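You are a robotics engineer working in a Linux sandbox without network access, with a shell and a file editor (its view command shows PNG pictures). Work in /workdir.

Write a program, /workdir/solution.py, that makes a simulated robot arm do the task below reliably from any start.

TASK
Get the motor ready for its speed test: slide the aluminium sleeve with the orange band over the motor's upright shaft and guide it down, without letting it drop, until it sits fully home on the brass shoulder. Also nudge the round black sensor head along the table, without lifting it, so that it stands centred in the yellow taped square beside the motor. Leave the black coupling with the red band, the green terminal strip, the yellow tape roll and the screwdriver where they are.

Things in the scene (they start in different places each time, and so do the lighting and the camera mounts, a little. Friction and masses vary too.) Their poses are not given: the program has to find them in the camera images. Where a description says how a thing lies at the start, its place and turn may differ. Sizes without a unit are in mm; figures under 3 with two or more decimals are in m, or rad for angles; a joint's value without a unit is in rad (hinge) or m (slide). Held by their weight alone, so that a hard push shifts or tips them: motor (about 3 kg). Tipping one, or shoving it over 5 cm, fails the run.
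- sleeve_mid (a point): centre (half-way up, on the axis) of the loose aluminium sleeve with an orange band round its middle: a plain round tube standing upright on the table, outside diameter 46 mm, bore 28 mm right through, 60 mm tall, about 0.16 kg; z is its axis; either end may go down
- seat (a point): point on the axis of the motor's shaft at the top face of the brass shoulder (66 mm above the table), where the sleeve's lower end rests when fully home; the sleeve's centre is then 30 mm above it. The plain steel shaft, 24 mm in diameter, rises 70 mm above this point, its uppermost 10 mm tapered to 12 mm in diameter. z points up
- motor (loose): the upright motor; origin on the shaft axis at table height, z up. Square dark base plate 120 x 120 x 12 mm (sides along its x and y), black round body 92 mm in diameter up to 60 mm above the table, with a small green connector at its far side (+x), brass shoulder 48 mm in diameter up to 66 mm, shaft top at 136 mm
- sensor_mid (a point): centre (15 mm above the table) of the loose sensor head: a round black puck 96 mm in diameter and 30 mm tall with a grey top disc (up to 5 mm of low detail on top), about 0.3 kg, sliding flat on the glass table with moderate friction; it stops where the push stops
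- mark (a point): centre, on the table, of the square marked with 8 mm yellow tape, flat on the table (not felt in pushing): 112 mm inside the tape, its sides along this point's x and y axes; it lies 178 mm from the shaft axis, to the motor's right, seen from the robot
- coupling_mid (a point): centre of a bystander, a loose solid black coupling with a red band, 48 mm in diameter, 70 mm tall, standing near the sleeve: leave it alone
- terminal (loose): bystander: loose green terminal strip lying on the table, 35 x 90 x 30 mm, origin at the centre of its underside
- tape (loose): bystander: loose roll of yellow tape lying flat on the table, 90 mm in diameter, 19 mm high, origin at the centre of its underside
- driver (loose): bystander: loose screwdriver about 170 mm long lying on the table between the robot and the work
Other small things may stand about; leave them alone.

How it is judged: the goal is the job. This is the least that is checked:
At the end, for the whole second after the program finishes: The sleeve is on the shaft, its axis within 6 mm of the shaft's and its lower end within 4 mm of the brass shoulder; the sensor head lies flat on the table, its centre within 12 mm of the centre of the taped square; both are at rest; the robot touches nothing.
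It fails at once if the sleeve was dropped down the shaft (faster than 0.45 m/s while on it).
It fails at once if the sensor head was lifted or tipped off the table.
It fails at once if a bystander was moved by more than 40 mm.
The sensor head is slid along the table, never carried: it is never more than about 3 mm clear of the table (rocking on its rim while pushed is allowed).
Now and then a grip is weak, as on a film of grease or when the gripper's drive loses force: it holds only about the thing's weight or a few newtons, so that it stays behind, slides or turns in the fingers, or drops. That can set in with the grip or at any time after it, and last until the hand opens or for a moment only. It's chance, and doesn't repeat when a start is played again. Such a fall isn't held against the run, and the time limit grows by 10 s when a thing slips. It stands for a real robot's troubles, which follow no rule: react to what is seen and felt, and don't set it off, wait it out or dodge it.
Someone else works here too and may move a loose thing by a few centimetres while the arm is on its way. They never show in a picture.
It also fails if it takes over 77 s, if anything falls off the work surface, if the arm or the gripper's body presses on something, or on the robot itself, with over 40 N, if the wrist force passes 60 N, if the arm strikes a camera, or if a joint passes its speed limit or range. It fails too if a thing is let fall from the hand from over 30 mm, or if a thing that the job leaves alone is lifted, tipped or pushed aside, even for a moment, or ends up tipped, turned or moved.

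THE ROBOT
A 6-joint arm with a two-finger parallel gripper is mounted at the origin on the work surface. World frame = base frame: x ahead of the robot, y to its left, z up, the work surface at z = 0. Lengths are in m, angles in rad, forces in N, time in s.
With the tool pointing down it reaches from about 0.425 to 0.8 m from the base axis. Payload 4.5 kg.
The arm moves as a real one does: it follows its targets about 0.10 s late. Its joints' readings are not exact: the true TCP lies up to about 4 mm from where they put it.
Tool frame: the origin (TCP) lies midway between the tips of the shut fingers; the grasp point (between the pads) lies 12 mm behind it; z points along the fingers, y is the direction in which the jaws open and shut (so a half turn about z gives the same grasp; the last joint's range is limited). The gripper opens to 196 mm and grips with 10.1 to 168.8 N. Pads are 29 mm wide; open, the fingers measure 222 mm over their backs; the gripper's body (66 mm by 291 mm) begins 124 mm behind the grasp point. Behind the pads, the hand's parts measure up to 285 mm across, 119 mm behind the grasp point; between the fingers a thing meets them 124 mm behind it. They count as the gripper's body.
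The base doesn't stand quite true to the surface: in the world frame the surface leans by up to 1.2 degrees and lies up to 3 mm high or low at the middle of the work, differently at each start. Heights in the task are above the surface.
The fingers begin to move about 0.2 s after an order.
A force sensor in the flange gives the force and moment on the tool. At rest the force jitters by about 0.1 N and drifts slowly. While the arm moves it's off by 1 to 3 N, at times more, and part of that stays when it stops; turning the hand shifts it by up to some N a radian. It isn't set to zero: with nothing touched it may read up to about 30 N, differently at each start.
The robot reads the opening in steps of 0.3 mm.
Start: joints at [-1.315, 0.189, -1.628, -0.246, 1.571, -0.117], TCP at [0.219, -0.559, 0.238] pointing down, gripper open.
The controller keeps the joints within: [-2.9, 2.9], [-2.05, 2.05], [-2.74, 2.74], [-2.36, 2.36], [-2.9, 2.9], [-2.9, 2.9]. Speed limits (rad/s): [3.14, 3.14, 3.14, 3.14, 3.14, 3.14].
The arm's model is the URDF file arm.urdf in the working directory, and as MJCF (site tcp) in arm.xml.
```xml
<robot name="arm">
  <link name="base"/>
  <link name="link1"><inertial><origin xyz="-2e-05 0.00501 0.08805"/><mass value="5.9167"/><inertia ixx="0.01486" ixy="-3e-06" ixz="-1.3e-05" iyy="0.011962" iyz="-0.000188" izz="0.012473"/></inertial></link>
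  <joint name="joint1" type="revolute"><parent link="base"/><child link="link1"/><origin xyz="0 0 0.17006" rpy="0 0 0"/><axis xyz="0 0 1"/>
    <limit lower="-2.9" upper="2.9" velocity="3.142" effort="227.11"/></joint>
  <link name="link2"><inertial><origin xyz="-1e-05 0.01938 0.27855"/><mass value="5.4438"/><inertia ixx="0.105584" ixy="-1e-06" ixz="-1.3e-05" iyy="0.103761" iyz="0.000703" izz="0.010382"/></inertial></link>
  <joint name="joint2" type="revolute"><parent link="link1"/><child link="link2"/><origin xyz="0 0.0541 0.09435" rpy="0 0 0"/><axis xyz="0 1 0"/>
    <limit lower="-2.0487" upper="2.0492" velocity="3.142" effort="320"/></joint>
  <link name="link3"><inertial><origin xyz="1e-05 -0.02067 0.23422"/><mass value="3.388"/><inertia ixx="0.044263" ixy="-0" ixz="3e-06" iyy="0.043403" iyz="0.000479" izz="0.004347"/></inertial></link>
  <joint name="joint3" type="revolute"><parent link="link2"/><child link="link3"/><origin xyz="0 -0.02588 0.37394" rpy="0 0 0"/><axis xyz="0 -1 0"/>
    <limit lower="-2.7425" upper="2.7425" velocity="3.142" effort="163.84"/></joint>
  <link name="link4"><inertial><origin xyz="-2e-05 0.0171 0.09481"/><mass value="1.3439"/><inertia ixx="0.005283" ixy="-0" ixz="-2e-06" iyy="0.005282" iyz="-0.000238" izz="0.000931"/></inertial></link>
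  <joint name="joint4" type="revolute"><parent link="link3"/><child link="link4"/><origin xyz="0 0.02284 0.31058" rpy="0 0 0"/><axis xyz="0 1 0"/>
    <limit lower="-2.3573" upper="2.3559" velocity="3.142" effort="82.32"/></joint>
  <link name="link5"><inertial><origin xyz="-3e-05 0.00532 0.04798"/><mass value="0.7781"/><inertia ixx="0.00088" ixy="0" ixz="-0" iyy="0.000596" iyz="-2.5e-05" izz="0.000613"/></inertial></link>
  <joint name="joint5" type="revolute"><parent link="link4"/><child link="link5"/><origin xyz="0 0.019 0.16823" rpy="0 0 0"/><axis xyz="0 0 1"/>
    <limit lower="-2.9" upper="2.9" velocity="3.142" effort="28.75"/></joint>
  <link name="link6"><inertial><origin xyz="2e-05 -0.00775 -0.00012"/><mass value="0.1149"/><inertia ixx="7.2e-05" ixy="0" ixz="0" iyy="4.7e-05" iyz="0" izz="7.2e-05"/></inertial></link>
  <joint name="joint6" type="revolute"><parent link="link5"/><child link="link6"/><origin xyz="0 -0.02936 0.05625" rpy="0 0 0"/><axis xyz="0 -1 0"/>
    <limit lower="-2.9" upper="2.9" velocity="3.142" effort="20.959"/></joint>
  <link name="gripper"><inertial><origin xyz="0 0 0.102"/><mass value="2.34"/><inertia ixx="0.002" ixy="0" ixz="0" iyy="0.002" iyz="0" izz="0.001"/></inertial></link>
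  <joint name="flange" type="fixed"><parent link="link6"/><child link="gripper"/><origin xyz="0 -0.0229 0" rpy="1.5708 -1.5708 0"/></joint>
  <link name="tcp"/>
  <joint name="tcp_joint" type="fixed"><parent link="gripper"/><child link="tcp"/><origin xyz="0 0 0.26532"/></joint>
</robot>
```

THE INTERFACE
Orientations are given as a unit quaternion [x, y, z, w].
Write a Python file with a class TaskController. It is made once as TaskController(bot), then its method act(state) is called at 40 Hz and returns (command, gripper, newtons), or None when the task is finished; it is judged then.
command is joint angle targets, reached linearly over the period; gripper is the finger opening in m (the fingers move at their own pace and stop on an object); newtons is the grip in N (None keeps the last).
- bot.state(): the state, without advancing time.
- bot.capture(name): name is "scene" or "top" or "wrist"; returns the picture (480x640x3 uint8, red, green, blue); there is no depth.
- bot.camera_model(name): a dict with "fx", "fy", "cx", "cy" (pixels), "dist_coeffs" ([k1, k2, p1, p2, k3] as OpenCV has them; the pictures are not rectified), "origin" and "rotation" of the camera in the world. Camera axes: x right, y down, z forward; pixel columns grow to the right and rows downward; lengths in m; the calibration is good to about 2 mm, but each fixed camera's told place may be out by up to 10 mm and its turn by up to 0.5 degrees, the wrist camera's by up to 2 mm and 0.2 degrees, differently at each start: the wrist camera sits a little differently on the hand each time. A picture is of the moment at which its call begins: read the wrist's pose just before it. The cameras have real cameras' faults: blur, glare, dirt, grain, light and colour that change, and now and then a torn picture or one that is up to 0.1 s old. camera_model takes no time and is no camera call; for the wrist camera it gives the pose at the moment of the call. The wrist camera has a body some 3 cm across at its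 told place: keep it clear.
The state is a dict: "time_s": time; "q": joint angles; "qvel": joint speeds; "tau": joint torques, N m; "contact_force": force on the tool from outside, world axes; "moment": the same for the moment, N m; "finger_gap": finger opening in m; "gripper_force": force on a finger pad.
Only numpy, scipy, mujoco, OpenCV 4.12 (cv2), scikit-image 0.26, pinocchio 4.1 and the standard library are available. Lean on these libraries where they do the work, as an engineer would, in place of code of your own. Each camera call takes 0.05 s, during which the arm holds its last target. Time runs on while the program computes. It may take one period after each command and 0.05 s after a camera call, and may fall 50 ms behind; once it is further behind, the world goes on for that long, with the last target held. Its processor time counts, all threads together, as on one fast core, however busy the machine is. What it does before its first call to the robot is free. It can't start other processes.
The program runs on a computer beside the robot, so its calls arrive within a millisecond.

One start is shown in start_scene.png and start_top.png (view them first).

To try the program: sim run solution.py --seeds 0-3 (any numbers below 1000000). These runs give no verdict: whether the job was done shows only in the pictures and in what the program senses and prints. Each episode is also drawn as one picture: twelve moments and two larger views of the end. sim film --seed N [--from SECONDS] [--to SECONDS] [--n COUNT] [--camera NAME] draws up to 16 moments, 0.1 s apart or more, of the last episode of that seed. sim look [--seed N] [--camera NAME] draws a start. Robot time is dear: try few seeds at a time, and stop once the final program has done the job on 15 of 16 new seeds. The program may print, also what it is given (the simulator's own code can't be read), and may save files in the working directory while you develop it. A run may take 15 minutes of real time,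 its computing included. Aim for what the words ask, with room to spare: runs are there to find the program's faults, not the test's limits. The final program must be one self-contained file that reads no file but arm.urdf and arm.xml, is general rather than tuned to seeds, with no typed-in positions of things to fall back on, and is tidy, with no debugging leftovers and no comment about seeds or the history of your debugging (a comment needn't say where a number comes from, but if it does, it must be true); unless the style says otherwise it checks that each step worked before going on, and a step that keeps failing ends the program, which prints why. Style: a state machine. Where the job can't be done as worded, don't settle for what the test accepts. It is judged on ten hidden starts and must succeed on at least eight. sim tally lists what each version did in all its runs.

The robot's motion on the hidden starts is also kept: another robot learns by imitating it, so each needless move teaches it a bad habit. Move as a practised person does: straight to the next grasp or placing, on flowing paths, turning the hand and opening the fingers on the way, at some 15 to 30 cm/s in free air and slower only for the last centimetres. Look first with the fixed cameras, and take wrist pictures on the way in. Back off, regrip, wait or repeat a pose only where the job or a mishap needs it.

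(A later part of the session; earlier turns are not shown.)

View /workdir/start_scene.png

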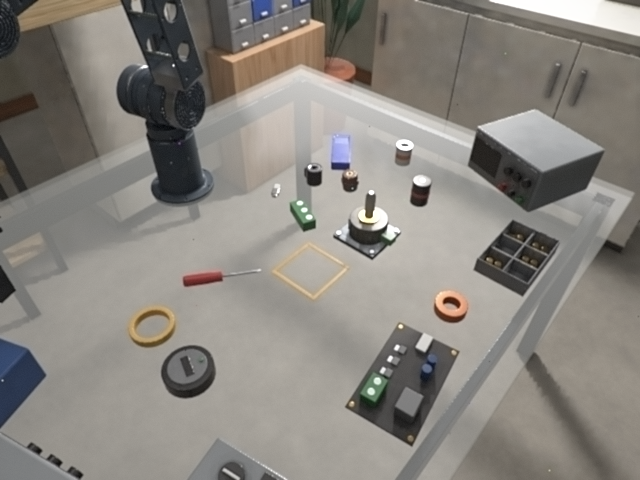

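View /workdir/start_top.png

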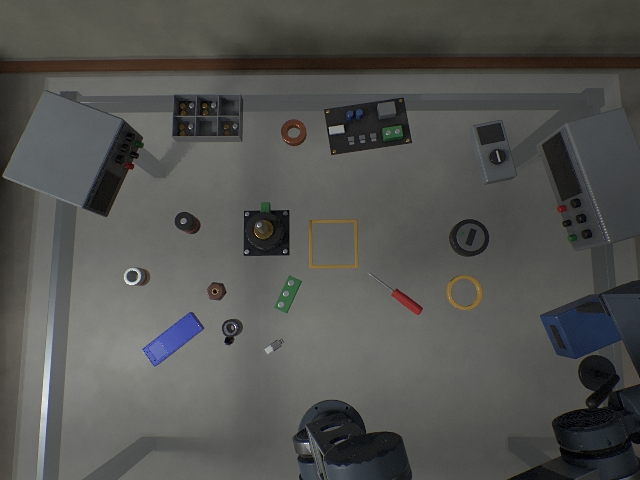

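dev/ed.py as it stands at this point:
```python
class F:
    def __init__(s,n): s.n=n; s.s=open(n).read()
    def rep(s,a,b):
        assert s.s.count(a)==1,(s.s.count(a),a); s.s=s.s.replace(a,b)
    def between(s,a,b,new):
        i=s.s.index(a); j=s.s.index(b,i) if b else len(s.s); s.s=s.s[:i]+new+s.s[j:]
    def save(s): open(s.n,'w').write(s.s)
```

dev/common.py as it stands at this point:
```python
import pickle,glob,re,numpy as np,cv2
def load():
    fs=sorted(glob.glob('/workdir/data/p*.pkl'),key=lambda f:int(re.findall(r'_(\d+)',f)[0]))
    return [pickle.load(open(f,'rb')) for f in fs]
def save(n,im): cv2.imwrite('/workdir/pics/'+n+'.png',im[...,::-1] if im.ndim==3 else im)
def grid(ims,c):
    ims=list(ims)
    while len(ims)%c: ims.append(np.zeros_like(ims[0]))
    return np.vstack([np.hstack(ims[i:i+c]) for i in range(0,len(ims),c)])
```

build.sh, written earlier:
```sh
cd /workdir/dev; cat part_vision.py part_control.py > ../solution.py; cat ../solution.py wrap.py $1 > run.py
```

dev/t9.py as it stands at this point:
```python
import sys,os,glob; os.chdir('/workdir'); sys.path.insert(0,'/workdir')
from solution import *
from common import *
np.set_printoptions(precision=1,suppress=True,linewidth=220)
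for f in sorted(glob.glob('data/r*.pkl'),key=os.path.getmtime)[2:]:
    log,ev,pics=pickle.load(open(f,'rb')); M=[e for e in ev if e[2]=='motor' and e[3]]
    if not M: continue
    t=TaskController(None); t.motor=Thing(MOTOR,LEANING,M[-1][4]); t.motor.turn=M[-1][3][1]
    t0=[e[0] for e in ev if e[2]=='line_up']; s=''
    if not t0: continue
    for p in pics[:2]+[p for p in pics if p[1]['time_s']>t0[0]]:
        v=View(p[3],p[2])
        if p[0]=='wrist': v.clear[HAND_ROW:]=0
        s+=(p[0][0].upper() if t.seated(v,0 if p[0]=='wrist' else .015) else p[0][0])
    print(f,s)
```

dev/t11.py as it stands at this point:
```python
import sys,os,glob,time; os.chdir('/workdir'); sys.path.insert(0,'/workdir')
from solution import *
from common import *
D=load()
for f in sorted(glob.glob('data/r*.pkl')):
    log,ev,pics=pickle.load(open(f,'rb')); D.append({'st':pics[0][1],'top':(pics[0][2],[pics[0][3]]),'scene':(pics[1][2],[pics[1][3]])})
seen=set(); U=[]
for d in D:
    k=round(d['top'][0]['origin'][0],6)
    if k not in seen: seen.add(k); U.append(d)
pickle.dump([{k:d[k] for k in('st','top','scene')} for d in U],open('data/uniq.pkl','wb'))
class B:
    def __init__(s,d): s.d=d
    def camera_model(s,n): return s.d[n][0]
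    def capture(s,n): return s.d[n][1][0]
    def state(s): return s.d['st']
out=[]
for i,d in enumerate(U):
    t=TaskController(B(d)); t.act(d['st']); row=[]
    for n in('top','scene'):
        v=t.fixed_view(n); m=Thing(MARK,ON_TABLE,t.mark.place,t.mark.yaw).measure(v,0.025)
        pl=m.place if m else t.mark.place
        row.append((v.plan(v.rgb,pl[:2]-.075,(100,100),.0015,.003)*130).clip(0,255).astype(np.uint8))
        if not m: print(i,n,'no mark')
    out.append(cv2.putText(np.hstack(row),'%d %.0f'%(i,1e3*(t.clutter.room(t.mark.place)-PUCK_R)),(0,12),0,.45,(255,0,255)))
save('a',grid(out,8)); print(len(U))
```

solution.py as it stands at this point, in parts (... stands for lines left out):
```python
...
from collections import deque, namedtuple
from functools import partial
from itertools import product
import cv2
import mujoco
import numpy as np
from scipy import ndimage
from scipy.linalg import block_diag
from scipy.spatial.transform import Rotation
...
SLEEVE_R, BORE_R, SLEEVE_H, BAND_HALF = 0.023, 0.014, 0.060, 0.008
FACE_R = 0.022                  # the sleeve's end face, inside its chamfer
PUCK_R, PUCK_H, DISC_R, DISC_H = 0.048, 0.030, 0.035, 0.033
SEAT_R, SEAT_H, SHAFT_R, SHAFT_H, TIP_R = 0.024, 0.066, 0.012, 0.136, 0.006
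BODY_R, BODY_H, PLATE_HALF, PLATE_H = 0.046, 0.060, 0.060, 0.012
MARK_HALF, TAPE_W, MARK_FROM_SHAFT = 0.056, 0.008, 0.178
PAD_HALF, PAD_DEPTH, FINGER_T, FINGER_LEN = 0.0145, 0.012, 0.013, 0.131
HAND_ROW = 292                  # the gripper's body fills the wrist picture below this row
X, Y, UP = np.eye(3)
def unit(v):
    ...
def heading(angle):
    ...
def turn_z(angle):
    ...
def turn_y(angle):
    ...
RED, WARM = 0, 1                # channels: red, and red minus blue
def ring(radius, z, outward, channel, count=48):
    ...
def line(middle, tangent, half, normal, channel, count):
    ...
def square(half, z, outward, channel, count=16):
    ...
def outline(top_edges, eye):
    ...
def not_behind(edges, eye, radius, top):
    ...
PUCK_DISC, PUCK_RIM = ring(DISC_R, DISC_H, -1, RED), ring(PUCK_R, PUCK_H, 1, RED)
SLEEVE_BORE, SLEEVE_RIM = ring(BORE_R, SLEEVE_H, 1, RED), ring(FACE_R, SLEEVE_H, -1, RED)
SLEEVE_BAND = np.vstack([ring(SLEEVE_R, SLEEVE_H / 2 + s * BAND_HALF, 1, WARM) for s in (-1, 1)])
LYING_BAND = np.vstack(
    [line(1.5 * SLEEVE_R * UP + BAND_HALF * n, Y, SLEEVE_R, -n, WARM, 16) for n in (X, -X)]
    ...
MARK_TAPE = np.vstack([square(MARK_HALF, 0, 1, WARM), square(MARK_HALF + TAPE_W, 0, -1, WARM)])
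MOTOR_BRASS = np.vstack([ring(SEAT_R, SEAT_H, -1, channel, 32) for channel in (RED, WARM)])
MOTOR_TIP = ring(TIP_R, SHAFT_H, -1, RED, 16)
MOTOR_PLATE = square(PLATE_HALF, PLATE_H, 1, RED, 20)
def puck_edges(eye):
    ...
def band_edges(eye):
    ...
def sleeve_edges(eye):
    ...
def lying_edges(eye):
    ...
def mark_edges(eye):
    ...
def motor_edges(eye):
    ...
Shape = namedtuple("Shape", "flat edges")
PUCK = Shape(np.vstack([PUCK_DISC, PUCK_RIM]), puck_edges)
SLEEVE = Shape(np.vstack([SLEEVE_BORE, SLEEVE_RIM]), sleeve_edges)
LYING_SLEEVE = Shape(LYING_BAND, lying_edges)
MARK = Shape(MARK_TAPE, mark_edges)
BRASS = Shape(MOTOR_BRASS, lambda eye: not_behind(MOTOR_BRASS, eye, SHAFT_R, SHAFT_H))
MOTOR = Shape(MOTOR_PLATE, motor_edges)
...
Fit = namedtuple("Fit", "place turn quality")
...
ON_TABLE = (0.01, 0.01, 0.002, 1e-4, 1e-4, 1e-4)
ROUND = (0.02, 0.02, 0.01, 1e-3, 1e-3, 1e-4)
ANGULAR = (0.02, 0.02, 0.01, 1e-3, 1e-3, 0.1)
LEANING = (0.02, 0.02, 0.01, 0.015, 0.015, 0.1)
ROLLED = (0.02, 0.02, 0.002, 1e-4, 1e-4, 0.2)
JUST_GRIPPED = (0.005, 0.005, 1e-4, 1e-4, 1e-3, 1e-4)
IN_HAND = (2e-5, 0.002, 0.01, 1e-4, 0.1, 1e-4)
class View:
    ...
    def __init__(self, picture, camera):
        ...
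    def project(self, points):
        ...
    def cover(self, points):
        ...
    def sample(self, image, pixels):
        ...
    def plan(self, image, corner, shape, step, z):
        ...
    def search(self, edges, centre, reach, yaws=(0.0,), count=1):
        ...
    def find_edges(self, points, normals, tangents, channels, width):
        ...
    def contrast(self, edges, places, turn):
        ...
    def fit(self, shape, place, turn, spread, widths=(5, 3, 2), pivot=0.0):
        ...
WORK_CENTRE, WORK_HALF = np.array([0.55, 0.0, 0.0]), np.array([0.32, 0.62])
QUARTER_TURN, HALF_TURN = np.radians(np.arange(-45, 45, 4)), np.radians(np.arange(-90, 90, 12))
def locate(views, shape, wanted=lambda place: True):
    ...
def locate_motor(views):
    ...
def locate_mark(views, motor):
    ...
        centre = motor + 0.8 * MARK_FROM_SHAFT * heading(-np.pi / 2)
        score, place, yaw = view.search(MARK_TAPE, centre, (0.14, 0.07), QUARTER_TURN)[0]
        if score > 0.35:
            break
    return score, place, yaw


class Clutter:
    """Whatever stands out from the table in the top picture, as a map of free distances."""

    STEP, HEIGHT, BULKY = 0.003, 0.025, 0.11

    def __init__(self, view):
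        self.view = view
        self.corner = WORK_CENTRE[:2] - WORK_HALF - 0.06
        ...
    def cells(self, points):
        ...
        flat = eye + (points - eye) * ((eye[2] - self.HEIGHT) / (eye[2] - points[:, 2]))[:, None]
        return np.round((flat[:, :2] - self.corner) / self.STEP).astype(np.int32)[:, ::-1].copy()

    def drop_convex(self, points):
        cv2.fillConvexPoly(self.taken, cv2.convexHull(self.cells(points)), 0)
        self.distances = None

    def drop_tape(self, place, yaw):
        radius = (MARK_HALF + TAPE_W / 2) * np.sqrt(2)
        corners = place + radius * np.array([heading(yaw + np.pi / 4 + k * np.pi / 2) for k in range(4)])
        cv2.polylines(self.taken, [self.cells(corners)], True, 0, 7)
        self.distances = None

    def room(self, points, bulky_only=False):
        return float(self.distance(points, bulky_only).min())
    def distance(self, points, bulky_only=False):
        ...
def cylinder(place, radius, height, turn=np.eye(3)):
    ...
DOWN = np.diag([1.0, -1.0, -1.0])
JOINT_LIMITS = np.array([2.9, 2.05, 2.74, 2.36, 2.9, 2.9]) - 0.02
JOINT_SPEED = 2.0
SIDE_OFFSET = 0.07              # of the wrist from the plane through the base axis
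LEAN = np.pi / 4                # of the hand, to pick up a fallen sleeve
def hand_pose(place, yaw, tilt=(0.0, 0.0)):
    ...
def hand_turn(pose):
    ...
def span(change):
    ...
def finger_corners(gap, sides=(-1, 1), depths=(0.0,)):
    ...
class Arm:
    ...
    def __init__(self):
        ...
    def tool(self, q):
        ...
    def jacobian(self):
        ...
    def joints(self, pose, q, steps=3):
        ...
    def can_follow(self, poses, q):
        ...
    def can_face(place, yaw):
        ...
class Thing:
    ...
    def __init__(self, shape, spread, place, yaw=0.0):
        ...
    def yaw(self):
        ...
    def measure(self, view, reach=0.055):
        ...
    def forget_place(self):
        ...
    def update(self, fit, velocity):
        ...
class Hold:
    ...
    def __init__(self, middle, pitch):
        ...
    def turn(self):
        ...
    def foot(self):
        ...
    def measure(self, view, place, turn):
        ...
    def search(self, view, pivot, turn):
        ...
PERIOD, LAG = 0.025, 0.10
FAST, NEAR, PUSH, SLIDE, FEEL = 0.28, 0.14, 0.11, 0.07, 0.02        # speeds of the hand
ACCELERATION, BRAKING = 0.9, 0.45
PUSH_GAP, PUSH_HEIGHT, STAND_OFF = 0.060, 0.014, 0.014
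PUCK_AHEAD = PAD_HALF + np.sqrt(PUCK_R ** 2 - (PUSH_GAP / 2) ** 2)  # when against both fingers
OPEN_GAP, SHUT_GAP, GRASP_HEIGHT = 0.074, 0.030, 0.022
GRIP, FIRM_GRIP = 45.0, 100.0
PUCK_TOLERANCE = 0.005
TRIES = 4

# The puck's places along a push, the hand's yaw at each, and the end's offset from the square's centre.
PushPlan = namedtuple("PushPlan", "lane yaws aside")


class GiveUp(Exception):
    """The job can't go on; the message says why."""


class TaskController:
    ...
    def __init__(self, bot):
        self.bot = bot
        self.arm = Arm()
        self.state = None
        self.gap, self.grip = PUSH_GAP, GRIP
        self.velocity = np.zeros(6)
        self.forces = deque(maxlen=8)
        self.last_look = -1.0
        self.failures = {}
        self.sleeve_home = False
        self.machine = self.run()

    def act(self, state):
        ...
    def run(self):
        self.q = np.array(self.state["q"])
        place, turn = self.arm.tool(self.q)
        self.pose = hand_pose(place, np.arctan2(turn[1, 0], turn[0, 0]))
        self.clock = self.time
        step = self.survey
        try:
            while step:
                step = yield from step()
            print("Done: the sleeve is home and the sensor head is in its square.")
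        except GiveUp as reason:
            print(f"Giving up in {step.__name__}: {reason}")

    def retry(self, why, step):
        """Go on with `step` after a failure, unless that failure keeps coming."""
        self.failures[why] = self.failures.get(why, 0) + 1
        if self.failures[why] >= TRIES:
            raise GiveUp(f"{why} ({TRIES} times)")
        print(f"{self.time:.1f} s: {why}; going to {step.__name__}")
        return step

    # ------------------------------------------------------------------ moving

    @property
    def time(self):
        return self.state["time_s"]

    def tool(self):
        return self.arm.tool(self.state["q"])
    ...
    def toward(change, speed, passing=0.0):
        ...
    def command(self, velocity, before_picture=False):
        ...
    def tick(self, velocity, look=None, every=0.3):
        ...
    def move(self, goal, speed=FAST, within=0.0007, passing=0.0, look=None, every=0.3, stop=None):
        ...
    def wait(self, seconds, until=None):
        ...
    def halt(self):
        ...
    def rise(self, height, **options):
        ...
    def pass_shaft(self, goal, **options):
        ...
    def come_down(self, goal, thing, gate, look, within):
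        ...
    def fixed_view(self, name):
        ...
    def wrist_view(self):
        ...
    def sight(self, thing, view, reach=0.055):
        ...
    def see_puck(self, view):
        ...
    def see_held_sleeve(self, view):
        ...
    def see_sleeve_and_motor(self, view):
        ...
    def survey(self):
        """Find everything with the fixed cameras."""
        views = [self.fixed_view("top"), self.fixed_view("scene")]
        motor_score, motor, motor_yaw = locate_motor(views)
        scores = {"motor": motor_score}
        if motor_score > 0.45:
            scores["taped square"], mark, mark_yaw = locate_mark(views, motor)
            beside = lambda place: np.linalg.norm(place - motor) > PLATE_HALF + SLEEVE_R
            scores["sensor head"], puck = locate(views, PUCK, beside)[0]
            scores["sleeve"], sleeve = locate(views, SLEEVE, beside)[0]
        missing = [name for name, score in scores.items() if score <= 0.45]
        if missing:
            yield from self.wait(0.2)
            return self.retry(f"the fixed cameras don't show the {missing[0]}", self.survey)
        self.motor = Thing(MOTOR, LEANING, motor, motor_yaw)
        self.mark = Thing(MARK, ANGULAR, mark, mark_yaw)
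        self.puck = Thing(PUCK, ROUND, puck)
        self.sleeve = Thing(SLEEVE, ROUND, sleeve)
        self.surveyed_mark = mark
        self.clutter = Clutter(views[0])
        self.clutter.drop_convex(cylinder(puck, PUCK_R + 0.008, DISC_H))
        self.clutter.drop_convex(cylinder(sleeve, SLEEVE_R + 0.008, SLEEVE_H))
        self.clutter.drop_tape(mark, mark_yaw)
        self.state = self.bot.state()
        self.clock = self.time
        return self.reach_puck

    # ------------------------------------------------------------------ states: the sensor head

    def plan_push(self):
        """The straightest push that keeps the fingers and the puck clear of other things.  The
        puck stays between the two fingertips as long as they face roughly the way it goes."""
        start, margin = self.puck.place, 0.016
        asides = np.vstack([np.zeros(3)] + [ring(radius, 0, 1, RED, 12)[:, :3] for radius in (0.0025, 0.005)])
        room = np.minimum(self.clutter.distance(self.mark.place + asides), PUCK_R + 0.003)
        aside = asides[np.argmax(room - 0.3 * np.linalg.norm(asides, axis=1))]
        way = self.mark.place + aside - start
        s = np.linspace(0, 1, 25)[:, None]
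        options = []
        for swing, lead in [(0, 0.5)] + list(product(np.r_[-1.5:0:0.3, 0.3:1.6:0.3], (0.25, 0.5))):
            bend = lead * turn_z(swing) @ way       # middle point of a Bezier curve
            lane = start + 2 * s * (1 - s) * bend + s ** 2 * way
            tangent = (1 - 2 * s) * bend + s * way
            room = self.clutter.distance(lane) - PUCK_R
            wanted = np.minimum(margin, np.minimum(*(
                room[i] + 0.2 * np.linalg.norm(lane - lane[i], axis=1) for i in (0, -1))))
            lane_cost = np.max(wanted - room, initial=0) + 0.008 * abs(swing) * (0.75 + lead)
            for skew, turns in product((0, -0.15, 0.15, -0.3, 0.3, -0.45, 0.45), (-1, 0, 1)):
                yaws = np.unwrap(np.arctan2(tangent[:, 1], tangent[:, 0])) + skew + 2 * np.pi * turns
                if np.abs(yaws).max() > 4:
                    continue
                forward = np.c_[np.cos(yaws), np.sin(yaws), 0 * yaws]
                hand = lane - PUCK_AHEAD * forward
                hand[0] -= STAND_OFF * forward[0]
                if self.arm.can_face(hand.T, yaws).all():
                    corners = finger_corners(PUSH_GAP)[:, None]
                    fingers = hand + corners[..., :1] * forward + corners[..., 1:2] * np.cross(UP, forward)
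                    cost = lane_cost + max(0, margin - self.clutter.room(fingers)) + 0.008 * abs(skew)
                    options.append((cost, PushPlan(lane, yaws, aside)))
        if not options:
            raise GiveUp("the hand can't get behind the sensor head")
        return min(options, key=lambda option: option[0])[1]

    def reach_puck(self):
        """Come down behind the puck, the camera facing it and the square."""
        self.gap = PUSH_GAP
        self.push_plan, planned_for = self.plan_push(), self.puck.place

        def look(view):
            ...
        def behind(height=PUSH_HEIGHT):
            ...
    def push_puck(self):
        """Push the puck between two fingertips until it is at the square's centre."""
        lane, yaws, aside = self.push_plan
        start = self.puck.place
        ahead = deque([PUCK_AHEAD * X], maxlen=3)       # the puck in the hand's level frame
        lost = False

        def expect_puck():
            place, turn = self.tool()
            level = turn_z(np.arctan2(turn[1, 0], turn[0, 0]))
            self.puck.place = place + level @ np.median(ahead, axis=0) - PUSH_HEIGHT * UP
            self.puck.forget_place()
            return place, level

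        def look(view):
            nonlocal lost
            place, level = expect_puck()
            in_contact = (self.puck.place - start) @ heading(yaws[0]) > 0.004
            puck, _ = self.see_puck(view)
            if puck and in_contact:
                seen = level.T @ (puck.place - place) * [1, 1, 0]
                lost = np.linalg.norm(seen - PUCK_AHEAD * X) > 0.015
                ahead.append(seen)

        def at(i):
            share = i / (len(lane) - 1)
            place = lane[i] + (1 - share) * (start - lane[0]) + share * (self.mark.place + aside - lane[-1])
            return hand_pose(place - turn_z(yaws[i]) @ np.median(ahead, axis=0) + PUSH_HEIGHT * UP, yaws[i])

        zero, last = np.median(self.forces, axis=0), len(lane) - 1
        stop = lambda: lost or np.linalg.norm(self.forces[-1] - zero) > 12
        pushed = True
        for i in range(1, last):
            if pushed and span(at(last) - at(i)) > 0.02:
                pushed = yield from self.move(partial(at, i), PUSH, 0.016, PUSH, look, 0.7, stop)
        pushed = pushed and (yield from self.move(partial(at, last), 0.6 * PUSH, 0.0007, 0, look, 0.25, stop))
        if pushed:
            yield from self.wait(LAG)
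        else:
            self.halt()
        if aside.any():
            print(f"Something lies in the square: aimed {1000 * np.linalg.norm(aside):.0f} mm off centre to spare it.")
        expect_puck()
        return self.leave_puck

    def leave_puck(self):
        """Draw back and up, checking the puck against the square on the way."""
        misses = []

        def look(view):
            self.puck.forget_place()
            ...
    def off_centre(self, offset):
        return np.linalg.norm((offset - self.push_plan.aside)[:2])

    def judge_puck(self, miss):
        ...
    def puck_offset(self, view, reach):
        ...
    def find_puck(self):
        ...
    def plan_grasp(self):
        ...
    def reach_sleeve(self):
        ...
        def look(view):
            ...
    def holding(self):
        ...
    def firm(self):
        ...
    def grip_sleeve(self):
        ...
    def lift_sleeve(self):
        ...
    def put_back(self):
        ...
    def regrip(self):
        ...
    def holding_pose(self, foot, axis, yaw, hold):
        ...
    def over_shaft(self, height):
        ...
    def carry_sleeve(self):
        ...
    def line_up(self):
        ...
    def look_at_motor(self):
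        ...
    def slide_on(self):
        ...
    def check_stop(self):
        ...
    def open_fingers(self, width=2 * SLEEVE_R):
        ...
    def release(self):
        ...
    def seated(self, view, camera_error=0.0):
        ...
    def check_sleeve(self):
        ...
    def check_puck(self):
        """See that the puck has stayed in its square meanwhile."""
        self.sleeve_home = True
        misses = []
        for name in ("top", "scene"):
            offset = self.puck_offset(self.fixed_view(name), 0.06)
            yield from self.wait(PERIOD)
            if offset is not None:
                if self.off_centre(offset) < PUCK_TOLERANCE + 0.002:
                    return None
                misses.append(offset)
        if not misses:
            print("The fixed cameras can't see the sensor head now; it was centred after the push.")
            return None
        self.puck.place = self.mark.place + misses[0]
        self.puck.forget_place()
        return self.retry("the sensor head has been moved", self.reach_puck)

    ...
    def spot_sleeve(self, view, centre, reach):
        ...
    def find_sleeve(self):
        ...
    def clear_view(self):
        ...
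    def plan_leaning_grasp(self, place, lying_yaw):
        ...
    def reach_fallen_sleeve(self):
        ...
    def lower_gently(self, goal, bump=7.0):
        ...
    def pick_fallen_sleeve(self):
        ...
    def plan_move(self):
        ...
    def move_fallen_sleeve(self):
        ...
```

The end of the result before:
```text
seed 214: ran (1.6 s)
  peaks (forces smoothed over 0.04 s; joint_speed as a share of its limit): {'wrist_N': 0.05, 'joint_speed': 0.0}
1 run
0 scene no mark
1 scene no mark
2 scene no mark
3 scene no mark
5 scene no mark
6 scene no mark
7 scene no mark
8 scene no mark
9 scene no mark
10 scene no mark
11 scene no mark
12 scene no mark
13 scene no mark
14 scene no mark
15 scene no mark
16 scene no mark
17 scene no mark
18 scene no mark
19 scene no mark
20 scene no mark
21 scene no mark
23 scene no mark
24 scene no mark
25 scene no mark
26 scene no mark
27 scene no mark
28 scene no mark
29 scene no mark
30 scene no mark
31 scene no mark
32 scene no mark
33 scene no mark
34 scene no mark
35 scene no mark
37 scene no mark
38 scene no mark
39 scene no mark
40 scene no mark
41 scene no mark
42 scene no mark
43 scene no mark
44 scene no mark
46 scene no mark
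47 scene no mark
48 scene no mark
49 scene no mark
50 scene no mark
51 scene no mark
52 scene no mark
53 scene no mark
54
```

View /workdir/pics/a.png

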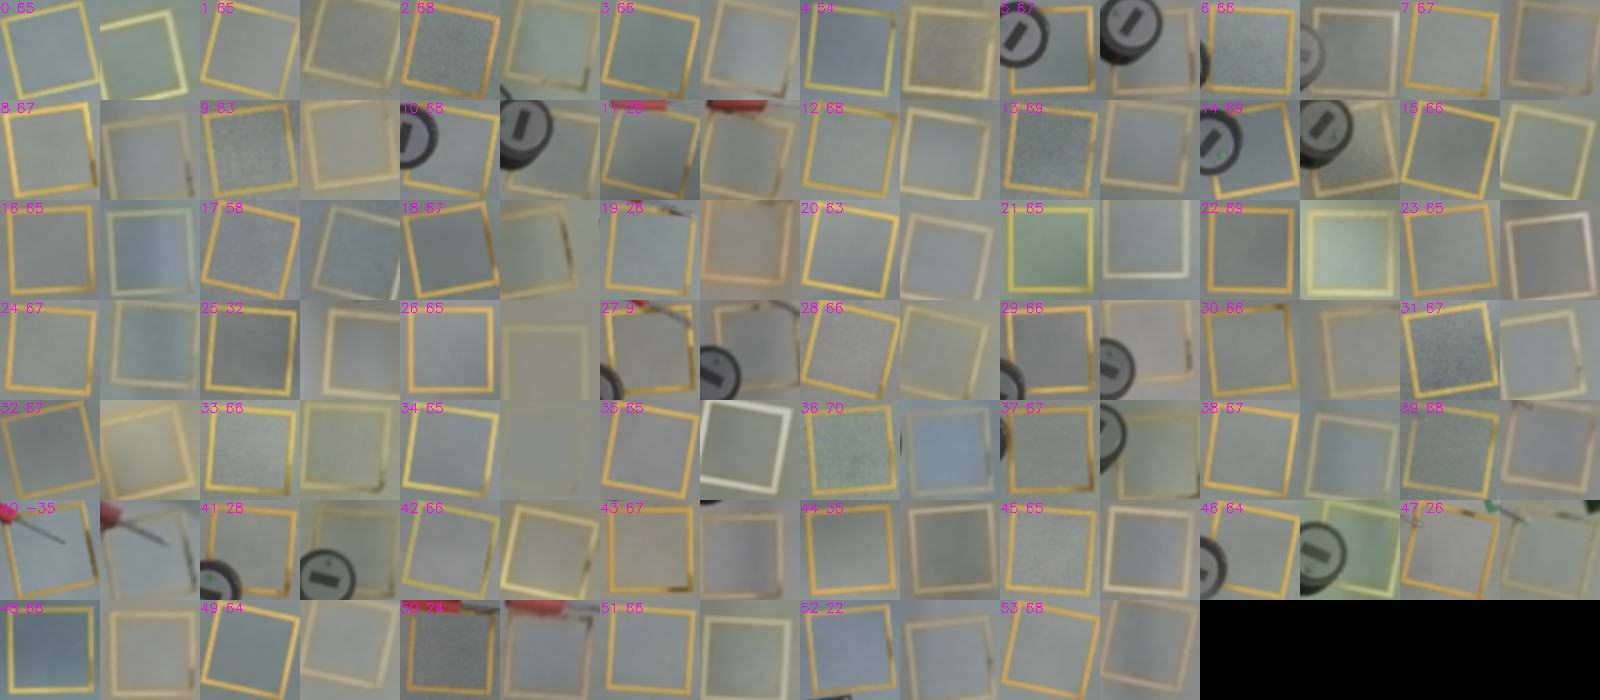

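```bash
cd /workdir && cat > dev/e20.py <<'E'
from ed import F
v=F('part_vision.py')
v.rep('''class Clutter:
''','''def things_in_square(view, mark):
    """Points, relative to the square's centre, on the outline of whatever lies inside the tape."""
    step, cells = 0.001, 80
    corner, shape, z = mark.place[:2] - cells * step, (2 * cells + 1,) * 2, mark.place[2] + 0.003
    plan = cv2.GaussianBlur(view.plan(view.rgb, corner, shape, step, z), (0, 0), 0.8)
    contrast = cv2.morphologyEx(plan / plan[cells - 40:cells + 40, cells - 40:cells + 40].mean(),
                                cv2.MORPH_GRADIENT, np.ones((3, 3))).max(axis=2)
    clear = cv2.erode(view.plan(view.clear, corner, shape, step, z), np.ones((9, 9)))
    outlines = cv2.morphologyEx(clear & (contrast > 0.2), cv2.MORPH_OPEN, np.ones((2, 2)))
    points = np.pad((np.argwhere(outlines) - cells) * step, ((0, 0), (0, 1)))
    return points[np.abs(points @ mark.turn).max(axis=1) < MARK_HALF - 0.004]


class Clutter:
''')
v.save()
c=F('part_control.py')
c.rep('''# The puck's places along a push, the hand's yaw at each, and the end's offset from the square's centre.
PushPlan = namedtuple("PushPlan", "lane yaws aside")''','''# The puck's places along a push, and the hand's yaw at each.
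PushPlan = namedtuple("PushPlan", "lane yaws")''')
c.rep('''        self.sleeve_home = False
''','''        self.aside = np.zeros(3)                    # the puck's goal, from the square's centre
        self.square_blocked = False
        self.sleeve_home = False
''')
c.rep('''        self.clock = self.time
        return self.reach_puck
''','''        self.clock = self.time
        return self.reach_puck if self.clutter.room(mark) > PUCK_R + 0.006 else self.inspect_square

    def inspect_square(self):
        """Something seems to lie in the square: see from close by whether the puck still fits."""
        above = hand_pose(self.mark.place - 0.04 * Y + (SHAFT_H + 0.035) * UP, np.pi / 2)
        yield from self.move(above, within=0.002)
        yield from self.wait(2 * LAG)
        view = self.wrist_view()
        _, mark = self.see_puck(view)
        if not mark:
            return self.retry("the square isn't seen from close by", self.inspect_square)
        things = things_in_square(view, mark)
        for radius in np.linspace(0, PUCK_TOLERANCE, 3):
            for aside in ring(radius, 0, 1, RED, 16)[:, :3]:
                if np.all(np.linalg.norm(things - aside, axis=1) > PUCK_R + 0.001):
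                    if radius:
                        print(f"Something lies at the square's edge: aiming {1000 * radius:.1f} mm off centre.")
                    self.aside = aside
                    self.clutter.drop_convex(cylinder(self.surveyed_mark + aside, PUCK_R, 0))
                    return self.reach_puck
        print("Something lies in the square: the sensor head stays where it is.")
        self.square_blocked = True
        return self.reach_sleeve
''')
c.between('''        asides = np.vstack([np.zeros(3)]''','''        s = np.linspace(0, 1, 25)''','''        way = self.mark.place + self.aside - start
''')
c.rep('PushPlan(lane, yaws, aside)','PushPlan(lane, yaws)')
c.rep('lane, yaws, aside = self.push_plan','lane, yaws = self.push_plan')
c.rep('(self.mark.place + aside - lane[-1])','(self.mark.place + self.aside - lane[-1])')
c.between('        if aside.any():','        expect_puck()\n        return self.leave_puck','')
c.rep('self.push_plan.aside','self.aside')
c.rep('''        self.sleeve_home = True
''','''        self.sleeve_home = True
        if self.square_blocked:
            raise GiveUp("the sleeve is home, but the sensor head can't be centred without moving "
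                         "the thing that lies in the square")
''')
c.save()
E
cd dev && python e20.py && sh build.sh && cd .. && awk 'length>120' solution.py; grep -n "aside" solution.py
cat > dev/t12.py <<'E'
import sys,os,glob,time; os.chdir('/workdir'); sys.path.insert(0,'/workdir')
from solution import *
from common import *
arm=Arm(); n=bad=0; out=[]
for f in sorted(glob.glob('data/r*.pkl')):
    log,ev,pics=pickle.load(open(f,'rb'))
    name=lambda t:[e[2] for e in ev if e[1]<0 and e[0]<=t][-1]
    for e in ev:
        if e[2]=='mark' and e[3] and name(e[0]) in('reach_puck','leave_puck','push_puck'):
            _,st,m,im=pics[e[1]]; v=View(im,m); v.clear[HAND_ROW:]=0; pl,R=arm.tool(st['q'])
            for s in(-1,1): v.cover(pl+finger_corners(st['finger_gap'],(s,),(0,FINGER_LEN))@R.T)
            p=[x for x in ev if x[1]==e[1] and x[2]=='puck'][0]; v.cover(cylinder(p[4],PUCK_R,DISC_H))
            T=things_in_square(v,Fit(*e[3])); n+=1
            r=np.linalg.norm(T,axis=1).min() if len(T) else 1
            if r<PUCK_R+.001: bad+=1; print(f,name(e[0]),len(T),round(r,3),bool(p[3])); out.append(im[:300:2,::2])
print(n,bad)
if out: save('a',grid(out[:30],5))
E
python dev/t12.py | tail -40
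```

```text
618:        self.aside = np.zeros(3)                    # the puck's goal, from the square's centre
840:            for aside in ring(radius, 0, 1, RED, 16)[:, :3]:
841:                if np.all(np.linalg.norm(things - aside, axis=1) > PUCK_R + 0.001):
844:                    self.aside = aside
845:                    self.clutter.drop_convex(cylinder(self.surveyed_mark + aside, PUCK_R, 0))
857:        way = self.mark.place + self.aside - start
934:            place = lane[i] + (1 - share) * (start - lane[0]) + share * (self.mark.place + self.aside - lane[-1])
969:        return np.linalg.norm((offset - self.aside)[:2])
1141:        """Draw the sleeve aside, so that the camera has the whole motor in view."""
1142:        aside = self.over_shaft(SHAFT_H + 0.04) - hand_pose(0.07 * heading(self.carry_yaw), 0)
1143:        yield from self.rise(aside[2], within=0.015)
1144:        yield from self.move(aside, within=0.002)
data/r317132.pkl reach_puck 134 0.044 True
data/r317132.pkl reach_puck 251 0.044 True
data/r317132.pkl push_puck 276 0.043 True
data/r329767.pkl push_puck 262 0.043 True
data/r331733.pkl reach_puck 65 0.047 True
data/r331733.pkl reach_puck 57 0.048 True
data/r331733.pkl push_puck 106 0.049 True
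data/r333457.pkl push_puck 190 0.045 True
data/r364116.pkl reach_puck 16 0.049 True
305 9
```

```bash
cd /workdir && sed -i 's/out.append(im\[:300:2,::2\])/im=im.copy(); [cv2.circle(im,tuple(q.round().astype(int)),0,(255,0,255),-1) for q in v.project(T+e[3][0]+.003*UP)]; c=v.project(e[3][0]); out.append(cv2.resize(cv2.getRectSubPix(im,(180,180),tuple(map(float,c))),None,fx=2,fy=2))/' dev/t12.py && python dev/t12.py | tail -1
```

View /workdir/pics/a.png

```text
305 9
```

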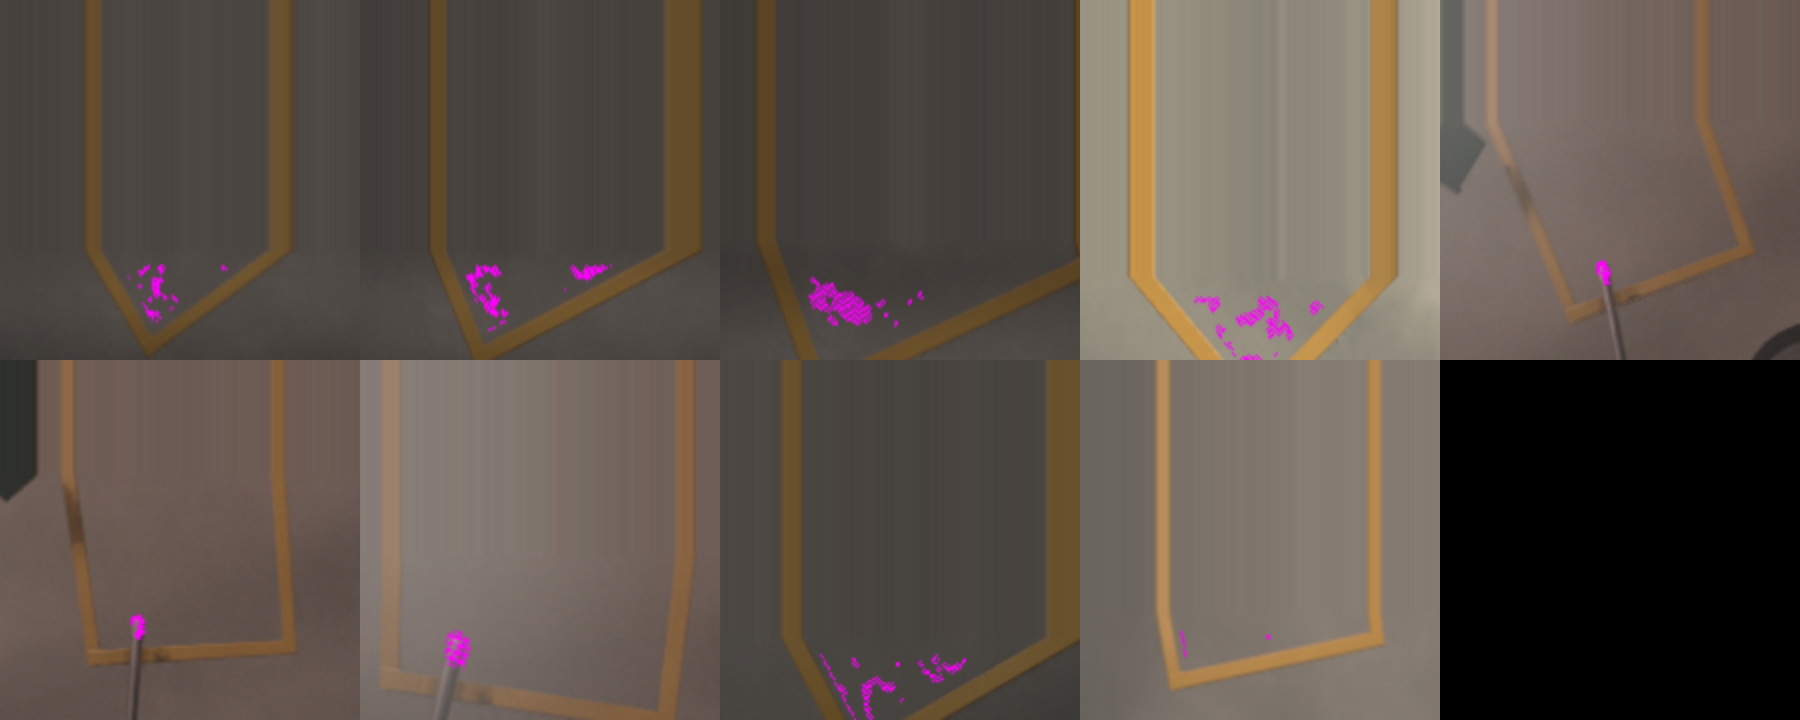

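```bash
cd /workdir && cat > dev/e21.py <<'E'
from ed import F
v=F('part_vision.py')
v.between('    contrast = cv2.morphologyEx(plan / plan[cells','    outlines = ','''    clear = cv2.erode(view.plan(view.clear, corner, shape, step, z), np.ones((9, 9)))
    contrast = cv2.morphologyEx(plan, cv2.MORPH_GRADIENT, np.ones((3, 3))).max(axis=2) / np.median(plan[clear > 0])
''')
v.save()
E
cd dev && python e21.py && sh build.sh && cd .. && python dev/t12.py | tail; awk 'length>120' solution.py
cat > dev/inj2.py <<'E'
_S=_Base.survey
def survey(s):
    r=yield from _S(s)
    return s.inspect_square
_Base.survey=survey
E
sim run dev/run.py --seeds 214 | head -8; sh dev/build.sh inj2.py; sim run dev/run.py --seeds 111 | head -8; sh dev/build.sh; ls -t data | head -2
python - <<'E'
import pickle,cv2,numpy as np,sys
sys.path[:0]=['/workdir','/workdir/dev']
from solution import *
from common import *
log,ev,pics=pickle.load(open('data/r331733.pkl','rb')); o=[]
for e in ev:
    if e[2]=='mark' and e[3]:
        v=View(pics[e[1]][3],pics[e[1]][2]); o.append((v.plan(v.rgb,e[3][0][:2]-.11,(300,300),.0006,e[3][0][2]+.003)*130).clip(0,255).astype(np.uint8))
save('b',grid(o,5))
E
```

View /workdir/pics/b.png

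```text
data/r331733.pkl reach_puck 56 0.047 True
data/r331733.pkl reach_puck 57 0.048 True
305 2
seed 214: ran (13.49 s, 0.39 s of it while the program computed)
  peaks (forces smoothed over 0.04 s; joint_speed as a share of its limit): {'wrist_N': 13.95, 'joint_speed': 0.35}; upsets: ['sleeve was moved 24 mm at 4.7 s']
  printed:
    Something lies in the square: the sensor head stays where it is.
    Giving up in check_puck: the sleeve is home, but the sensor head can't be centred without moving the thing that lies in the square
    key 322629 inspect_square@0.0 reach_sleeve@3.1 grip_sleeve@6.6 lift_sleeve@6.8 carry_sleeve@7.2 line_up@8.7 slide_on@9.2 release@11.0 check_sleeve@12.0 end@12.1
seed 214 drawn, picture: /workdir/pics/film_99_214.png
1 run
seed 111: ran (16.69 s, 0.39 s of it while the program computed)
  peaks (forces smoothed over 0.04 s; joint_speed as a share of its limit): {'wrist_N': 7.1, 'joint_speed': 0.43}
  printed:
    Done: the sleeve is home and the sensor head is in its square.
    key 357656 inspect_square@0.0 reach_puck@2.8 push_puck@4.4 leave_puck@6.1 reach_sleeve@6.5 grip_sleeve@10.0 lift_sleeve@10.1 carry_sleeve@10.6 line_up@12.0 slide_on@12.6 release@14.2 check_sleeve@15.2 check_puck@15.3 end@15.4
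seed 111 drawn, picture: /workdir/pics/film_100_111.png
1 run
r357656.pkl
r322629.pkl
```

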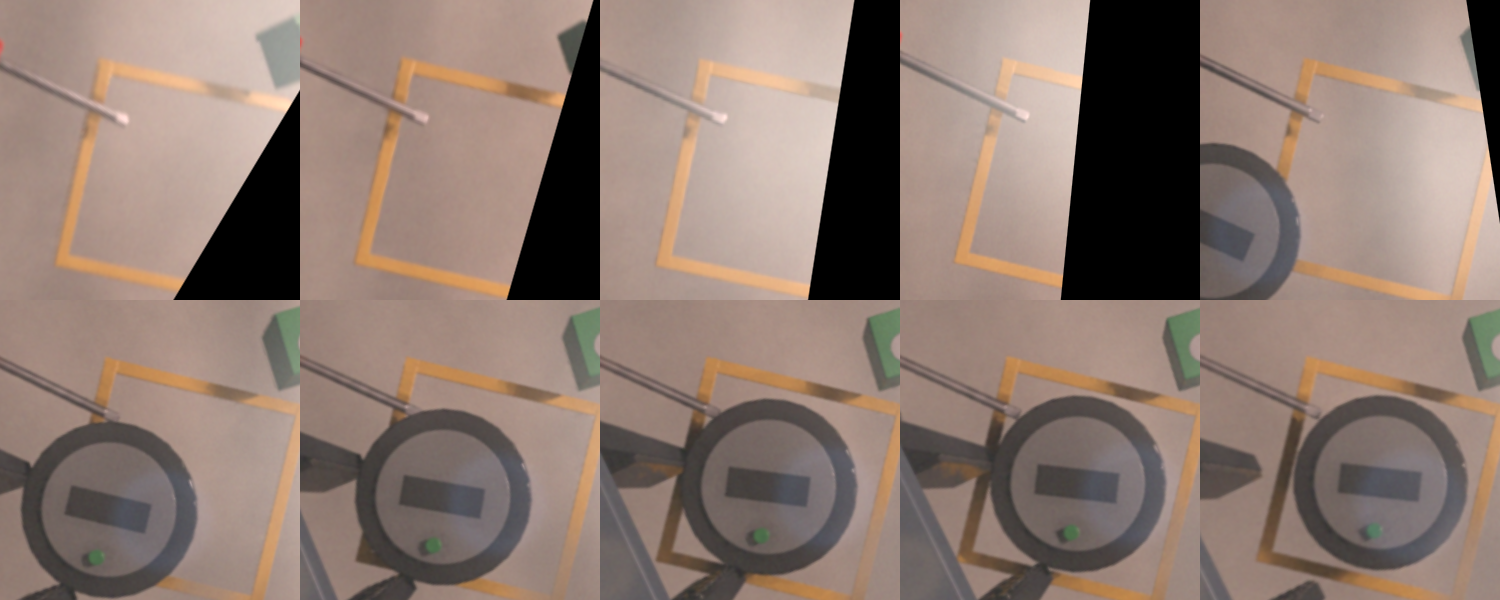

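```bash
cd /workdir && cp solution.py dev/prev.py && cat > dev/e22.py <<'E'
from ed import F
v=F('part_vision.py')
v.rep('''    def drop_tape(self, place, yaw):
''','''    def drop_tape(self, place, yaw):
        """Take the tape off the map, except where a thing beside it may reach across it."""
''')
v.rep('''        cv2.polylines(self.taken, [self.cells(corners)], True, 0, 7)
''','''        others = cv2.polylines(self.taken.copy(), [self.cells(corners)], True, 0, 7)
        solid = cv2.morphologyEx(others, cv2.MORPH_OPEN, np.ones((2, 2)))
        self.taken &= cv2.dilate(solid, cv2.getStructuringElement(cv2.MORPH_ELLIPSE, (21, 21)))
''')
v.save()
E
cd dev && python e22.py && sh build.sh && cd .. && cat > dev/t13.py <<'E'
import sys,os,glob,time; os.chdir('/workdir'); sys.path.insert(0,'/workdir')
import solution as N, prev as O
from solution import *
from common import *
U=pickle.load(open('data/uniq.pkl','rb'))
class B:
    def __init__(s,d): s.d=d
    def camera_model(s,n): return s.d[n][0]
    def capture(s,n): return s.d[n][1][0]
    def state(s): return s.d['st']
out=[]
for i,d in enumerate(U):
    R=[]
    for M in(O,N):
        t=M.TaskController(B(d)); t.act(d['st']); p=t.plan_push()
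        R.append((round(1e3*(t.clutter.room(t.mark.place)-PUCK_R)),round(1e3*(t.clutter.room(p.lane)-PUCK_R)),round(p.yaws[0],2),round(p.yaws[-1]-p.yaws[0],2)))
    if R[0]!=R[1] or R[1][1]<8:
        print(i,*R); c=t.clutter; v=c.view
        pl=(v.plan(v.rgb,c.corner,c.taken.shape,c.STEP,c.HEIGHT)*130).clip(0,255).astype(np.uint8); pl[...,2]=np.maximum(pl[...,2],c.taken*230)
        for q in (np.vstack([p.lane,ring(PUCK_R,0,1,0)[:,:3]+p.lane[-1]])[:,:2]-c.corner)/c.STEP: pl[int(round(q[0])),int(round(q[1]))]=(255,0,0)
        m=(t.mark.place[:2]-c.corner)/c.STEP
        out.append(cv2.putText(cv2.resize(cv2.getRectSubPix(pl,(130,130),(float(m[1]-20),float(m[0]))),None,fx=3,fy=3,interpolation=0),str(i),(5,20),0,.7,(255,255,0),2))
save('a',grid(out,5))
E
python dev/t13.py
```

View /workdir/pics/a.png

```text
1 (65, 61, np.float64(1.86), np.float64(0.0)) (31, 30, np.float64(1.86), np.float64(0.0))
11 (25, 25, np.float64(1.89), np.float64(0.0)) (5, 3, np.float64(1.59), np.float64(0.58))
19 (26, 26, np.float64(1.14), np.float64(0.78)) (7, 7, np.float64(1.14), np.float64(0.78))
25 (32, 32, np.float64(2.11), np.float64(0.0)) (4, 4, np.float64(2.11), np.float64(0.0))
27 (9, 9, np.float64(2.06), np.float64(0.0)) (0, 0, np.float64(2.06), np.float64(0.0))
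40 (-35, -35, np.float64(2.13), np.float64(0.0)) (-35, -35, np.float64(1.83), np.float64(0.58))
41 (28, 28, np.float64(2.2), np.float64(0.0)) (7, 7, np.float64(2.2), np.float64(0.0))
44 (35, 35, np.float64(1.15), np.float64(0.0)) (8, 8, np.float64(1.15), np.float64(0.0))
47 (26, 13, np.float64(1.46), np.float64(0.58)) (3, -9, np.float64(1.16), np.float64(1.42))
50 (24, 24, np.float64(-3.29), np.float64(0.0)) (3, 3, np.float64(-3.29), np.float64(0.0))
52 (22, 22, np.float64(0.84), np.float64(0.0)) (3, 3, np.float64(0.84), np.float64(0.0))
```

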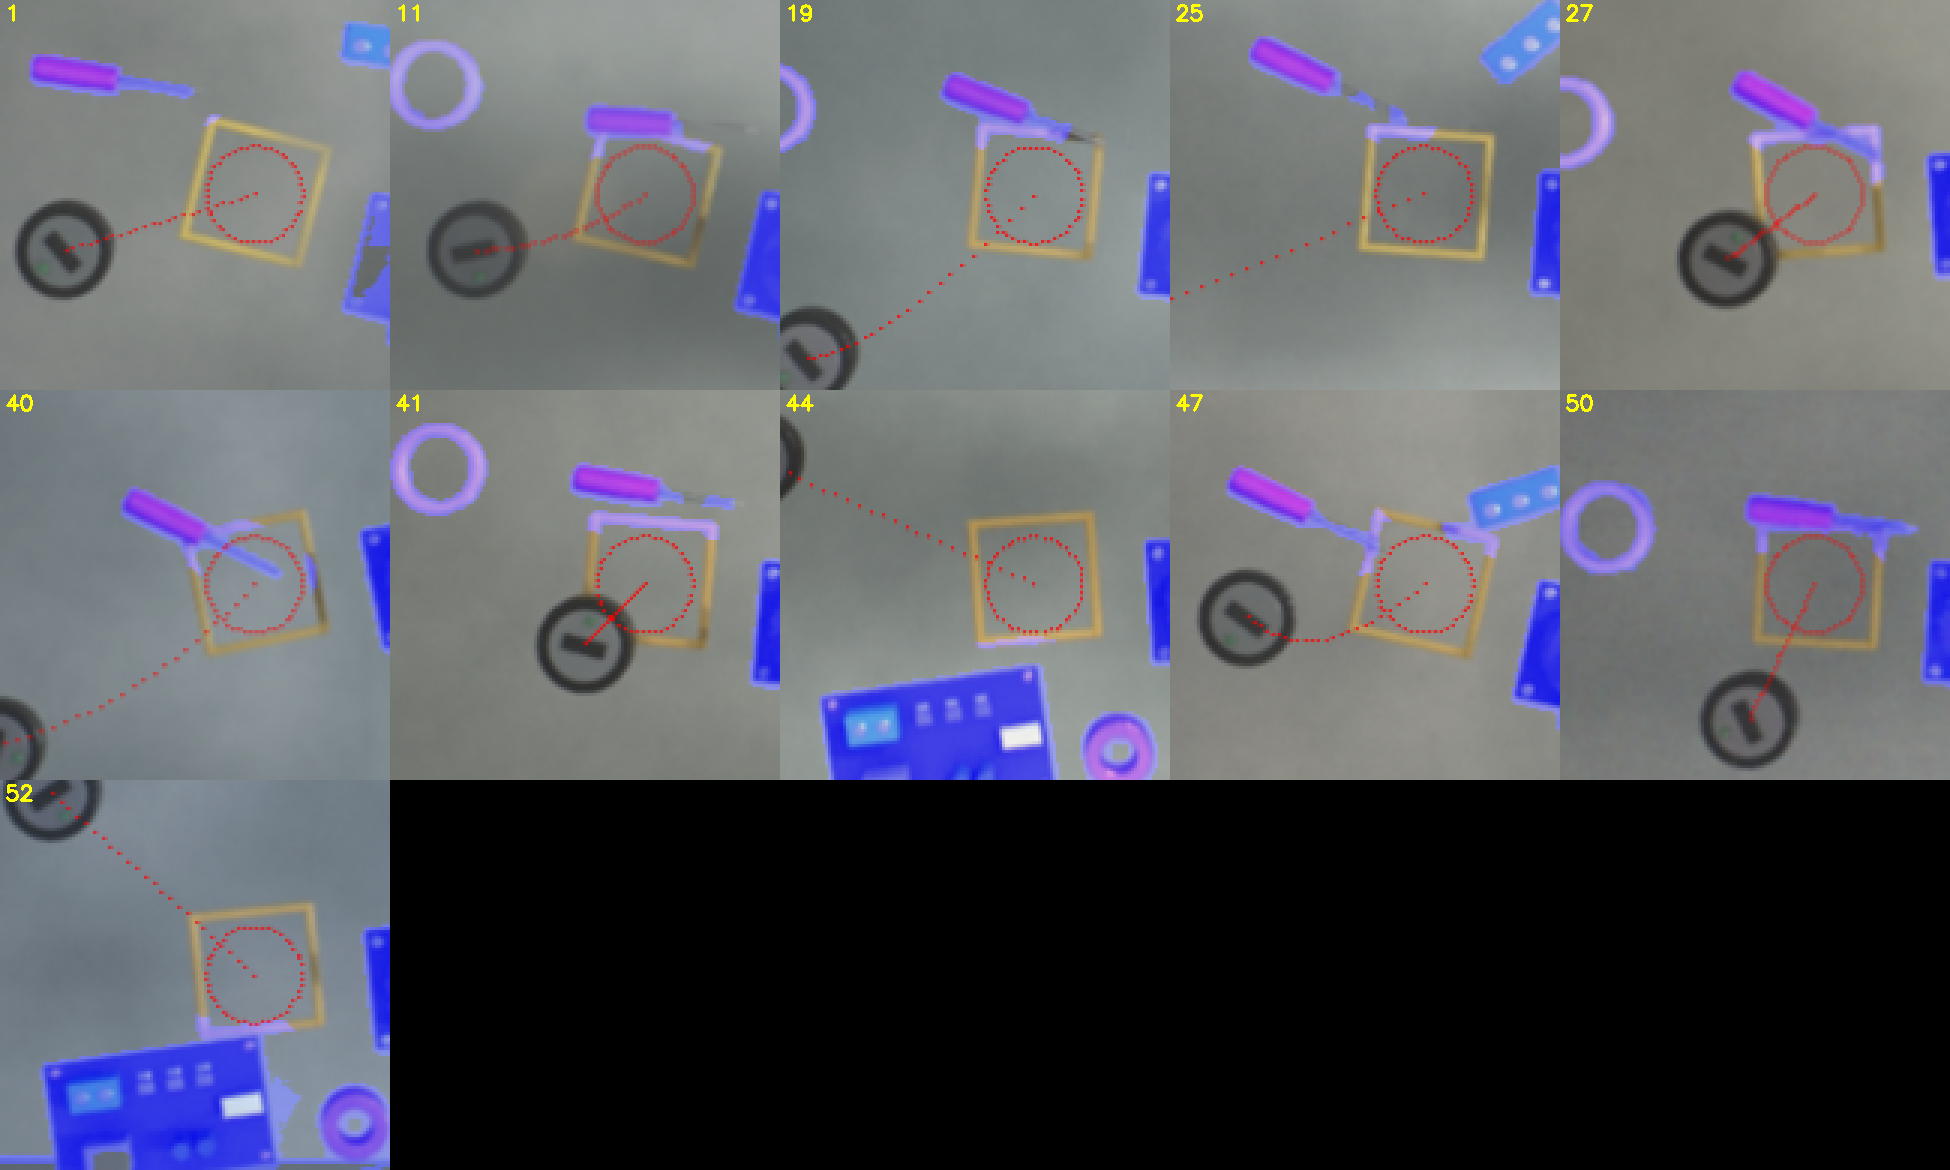

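```bash
cd /workdir && sed -i 's/self.clutter.room(mark) > PUCK_R + 0.006/self.clutter.room(mark) > PUCK_R + 0.002/' dev/part_control.py && sh dev/build.sh && grep -n "room(mark)" solution.py; ls -l --time-style=full-iso data/r331733.pkl; python - <<'E'
import os,glob
t=os.path.getmtime('/workdir/data/r331733.pkl')
print(sorted((round(os.path.getmtime(f)-t),os.path.basename(f)) for f in glob.glob('/workdir/pics/film_*') if abs(os.path.getmtime(f)-t)<200))
import cv2,numpy as np
fs=sorted(f for f in glob.glob('/workdir/pics/film_*') if 0<=os.path.getmtime(f)-t<120)[:12]
ims=[cv2.putText(cv2.imread(f)[:225,:300].copy(),f.split('_')[-1],(5,215),0,.7,(0,255,255),2) for f in fs]
while len(ims)%4: ims.append(ims[0]*0)
cv2.imwrite('/workdir/pics/a.png',np.vstack([np.hstack(ims[i:i+4]) for i in range(0,len(ims),4)]))
E
```

View /workdir/pics/a.png

```text
829:        return self.reach_puck if self.clutter.room(mark) > PUCK_R + 0.002 else self.inspect_square
-rw-r--r-- 1 agent agent 28860863 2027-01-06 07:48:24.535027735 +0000 data/r331733.pkl
[(-150, 'film_76_16.png'), (-129, 'film_77_18.png'), (-94, 'film_78_16.png'), (-52, 'film_79_17.png'), (-19, 'film_80_19.png'), (2, 'film_81_28.png')]
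```

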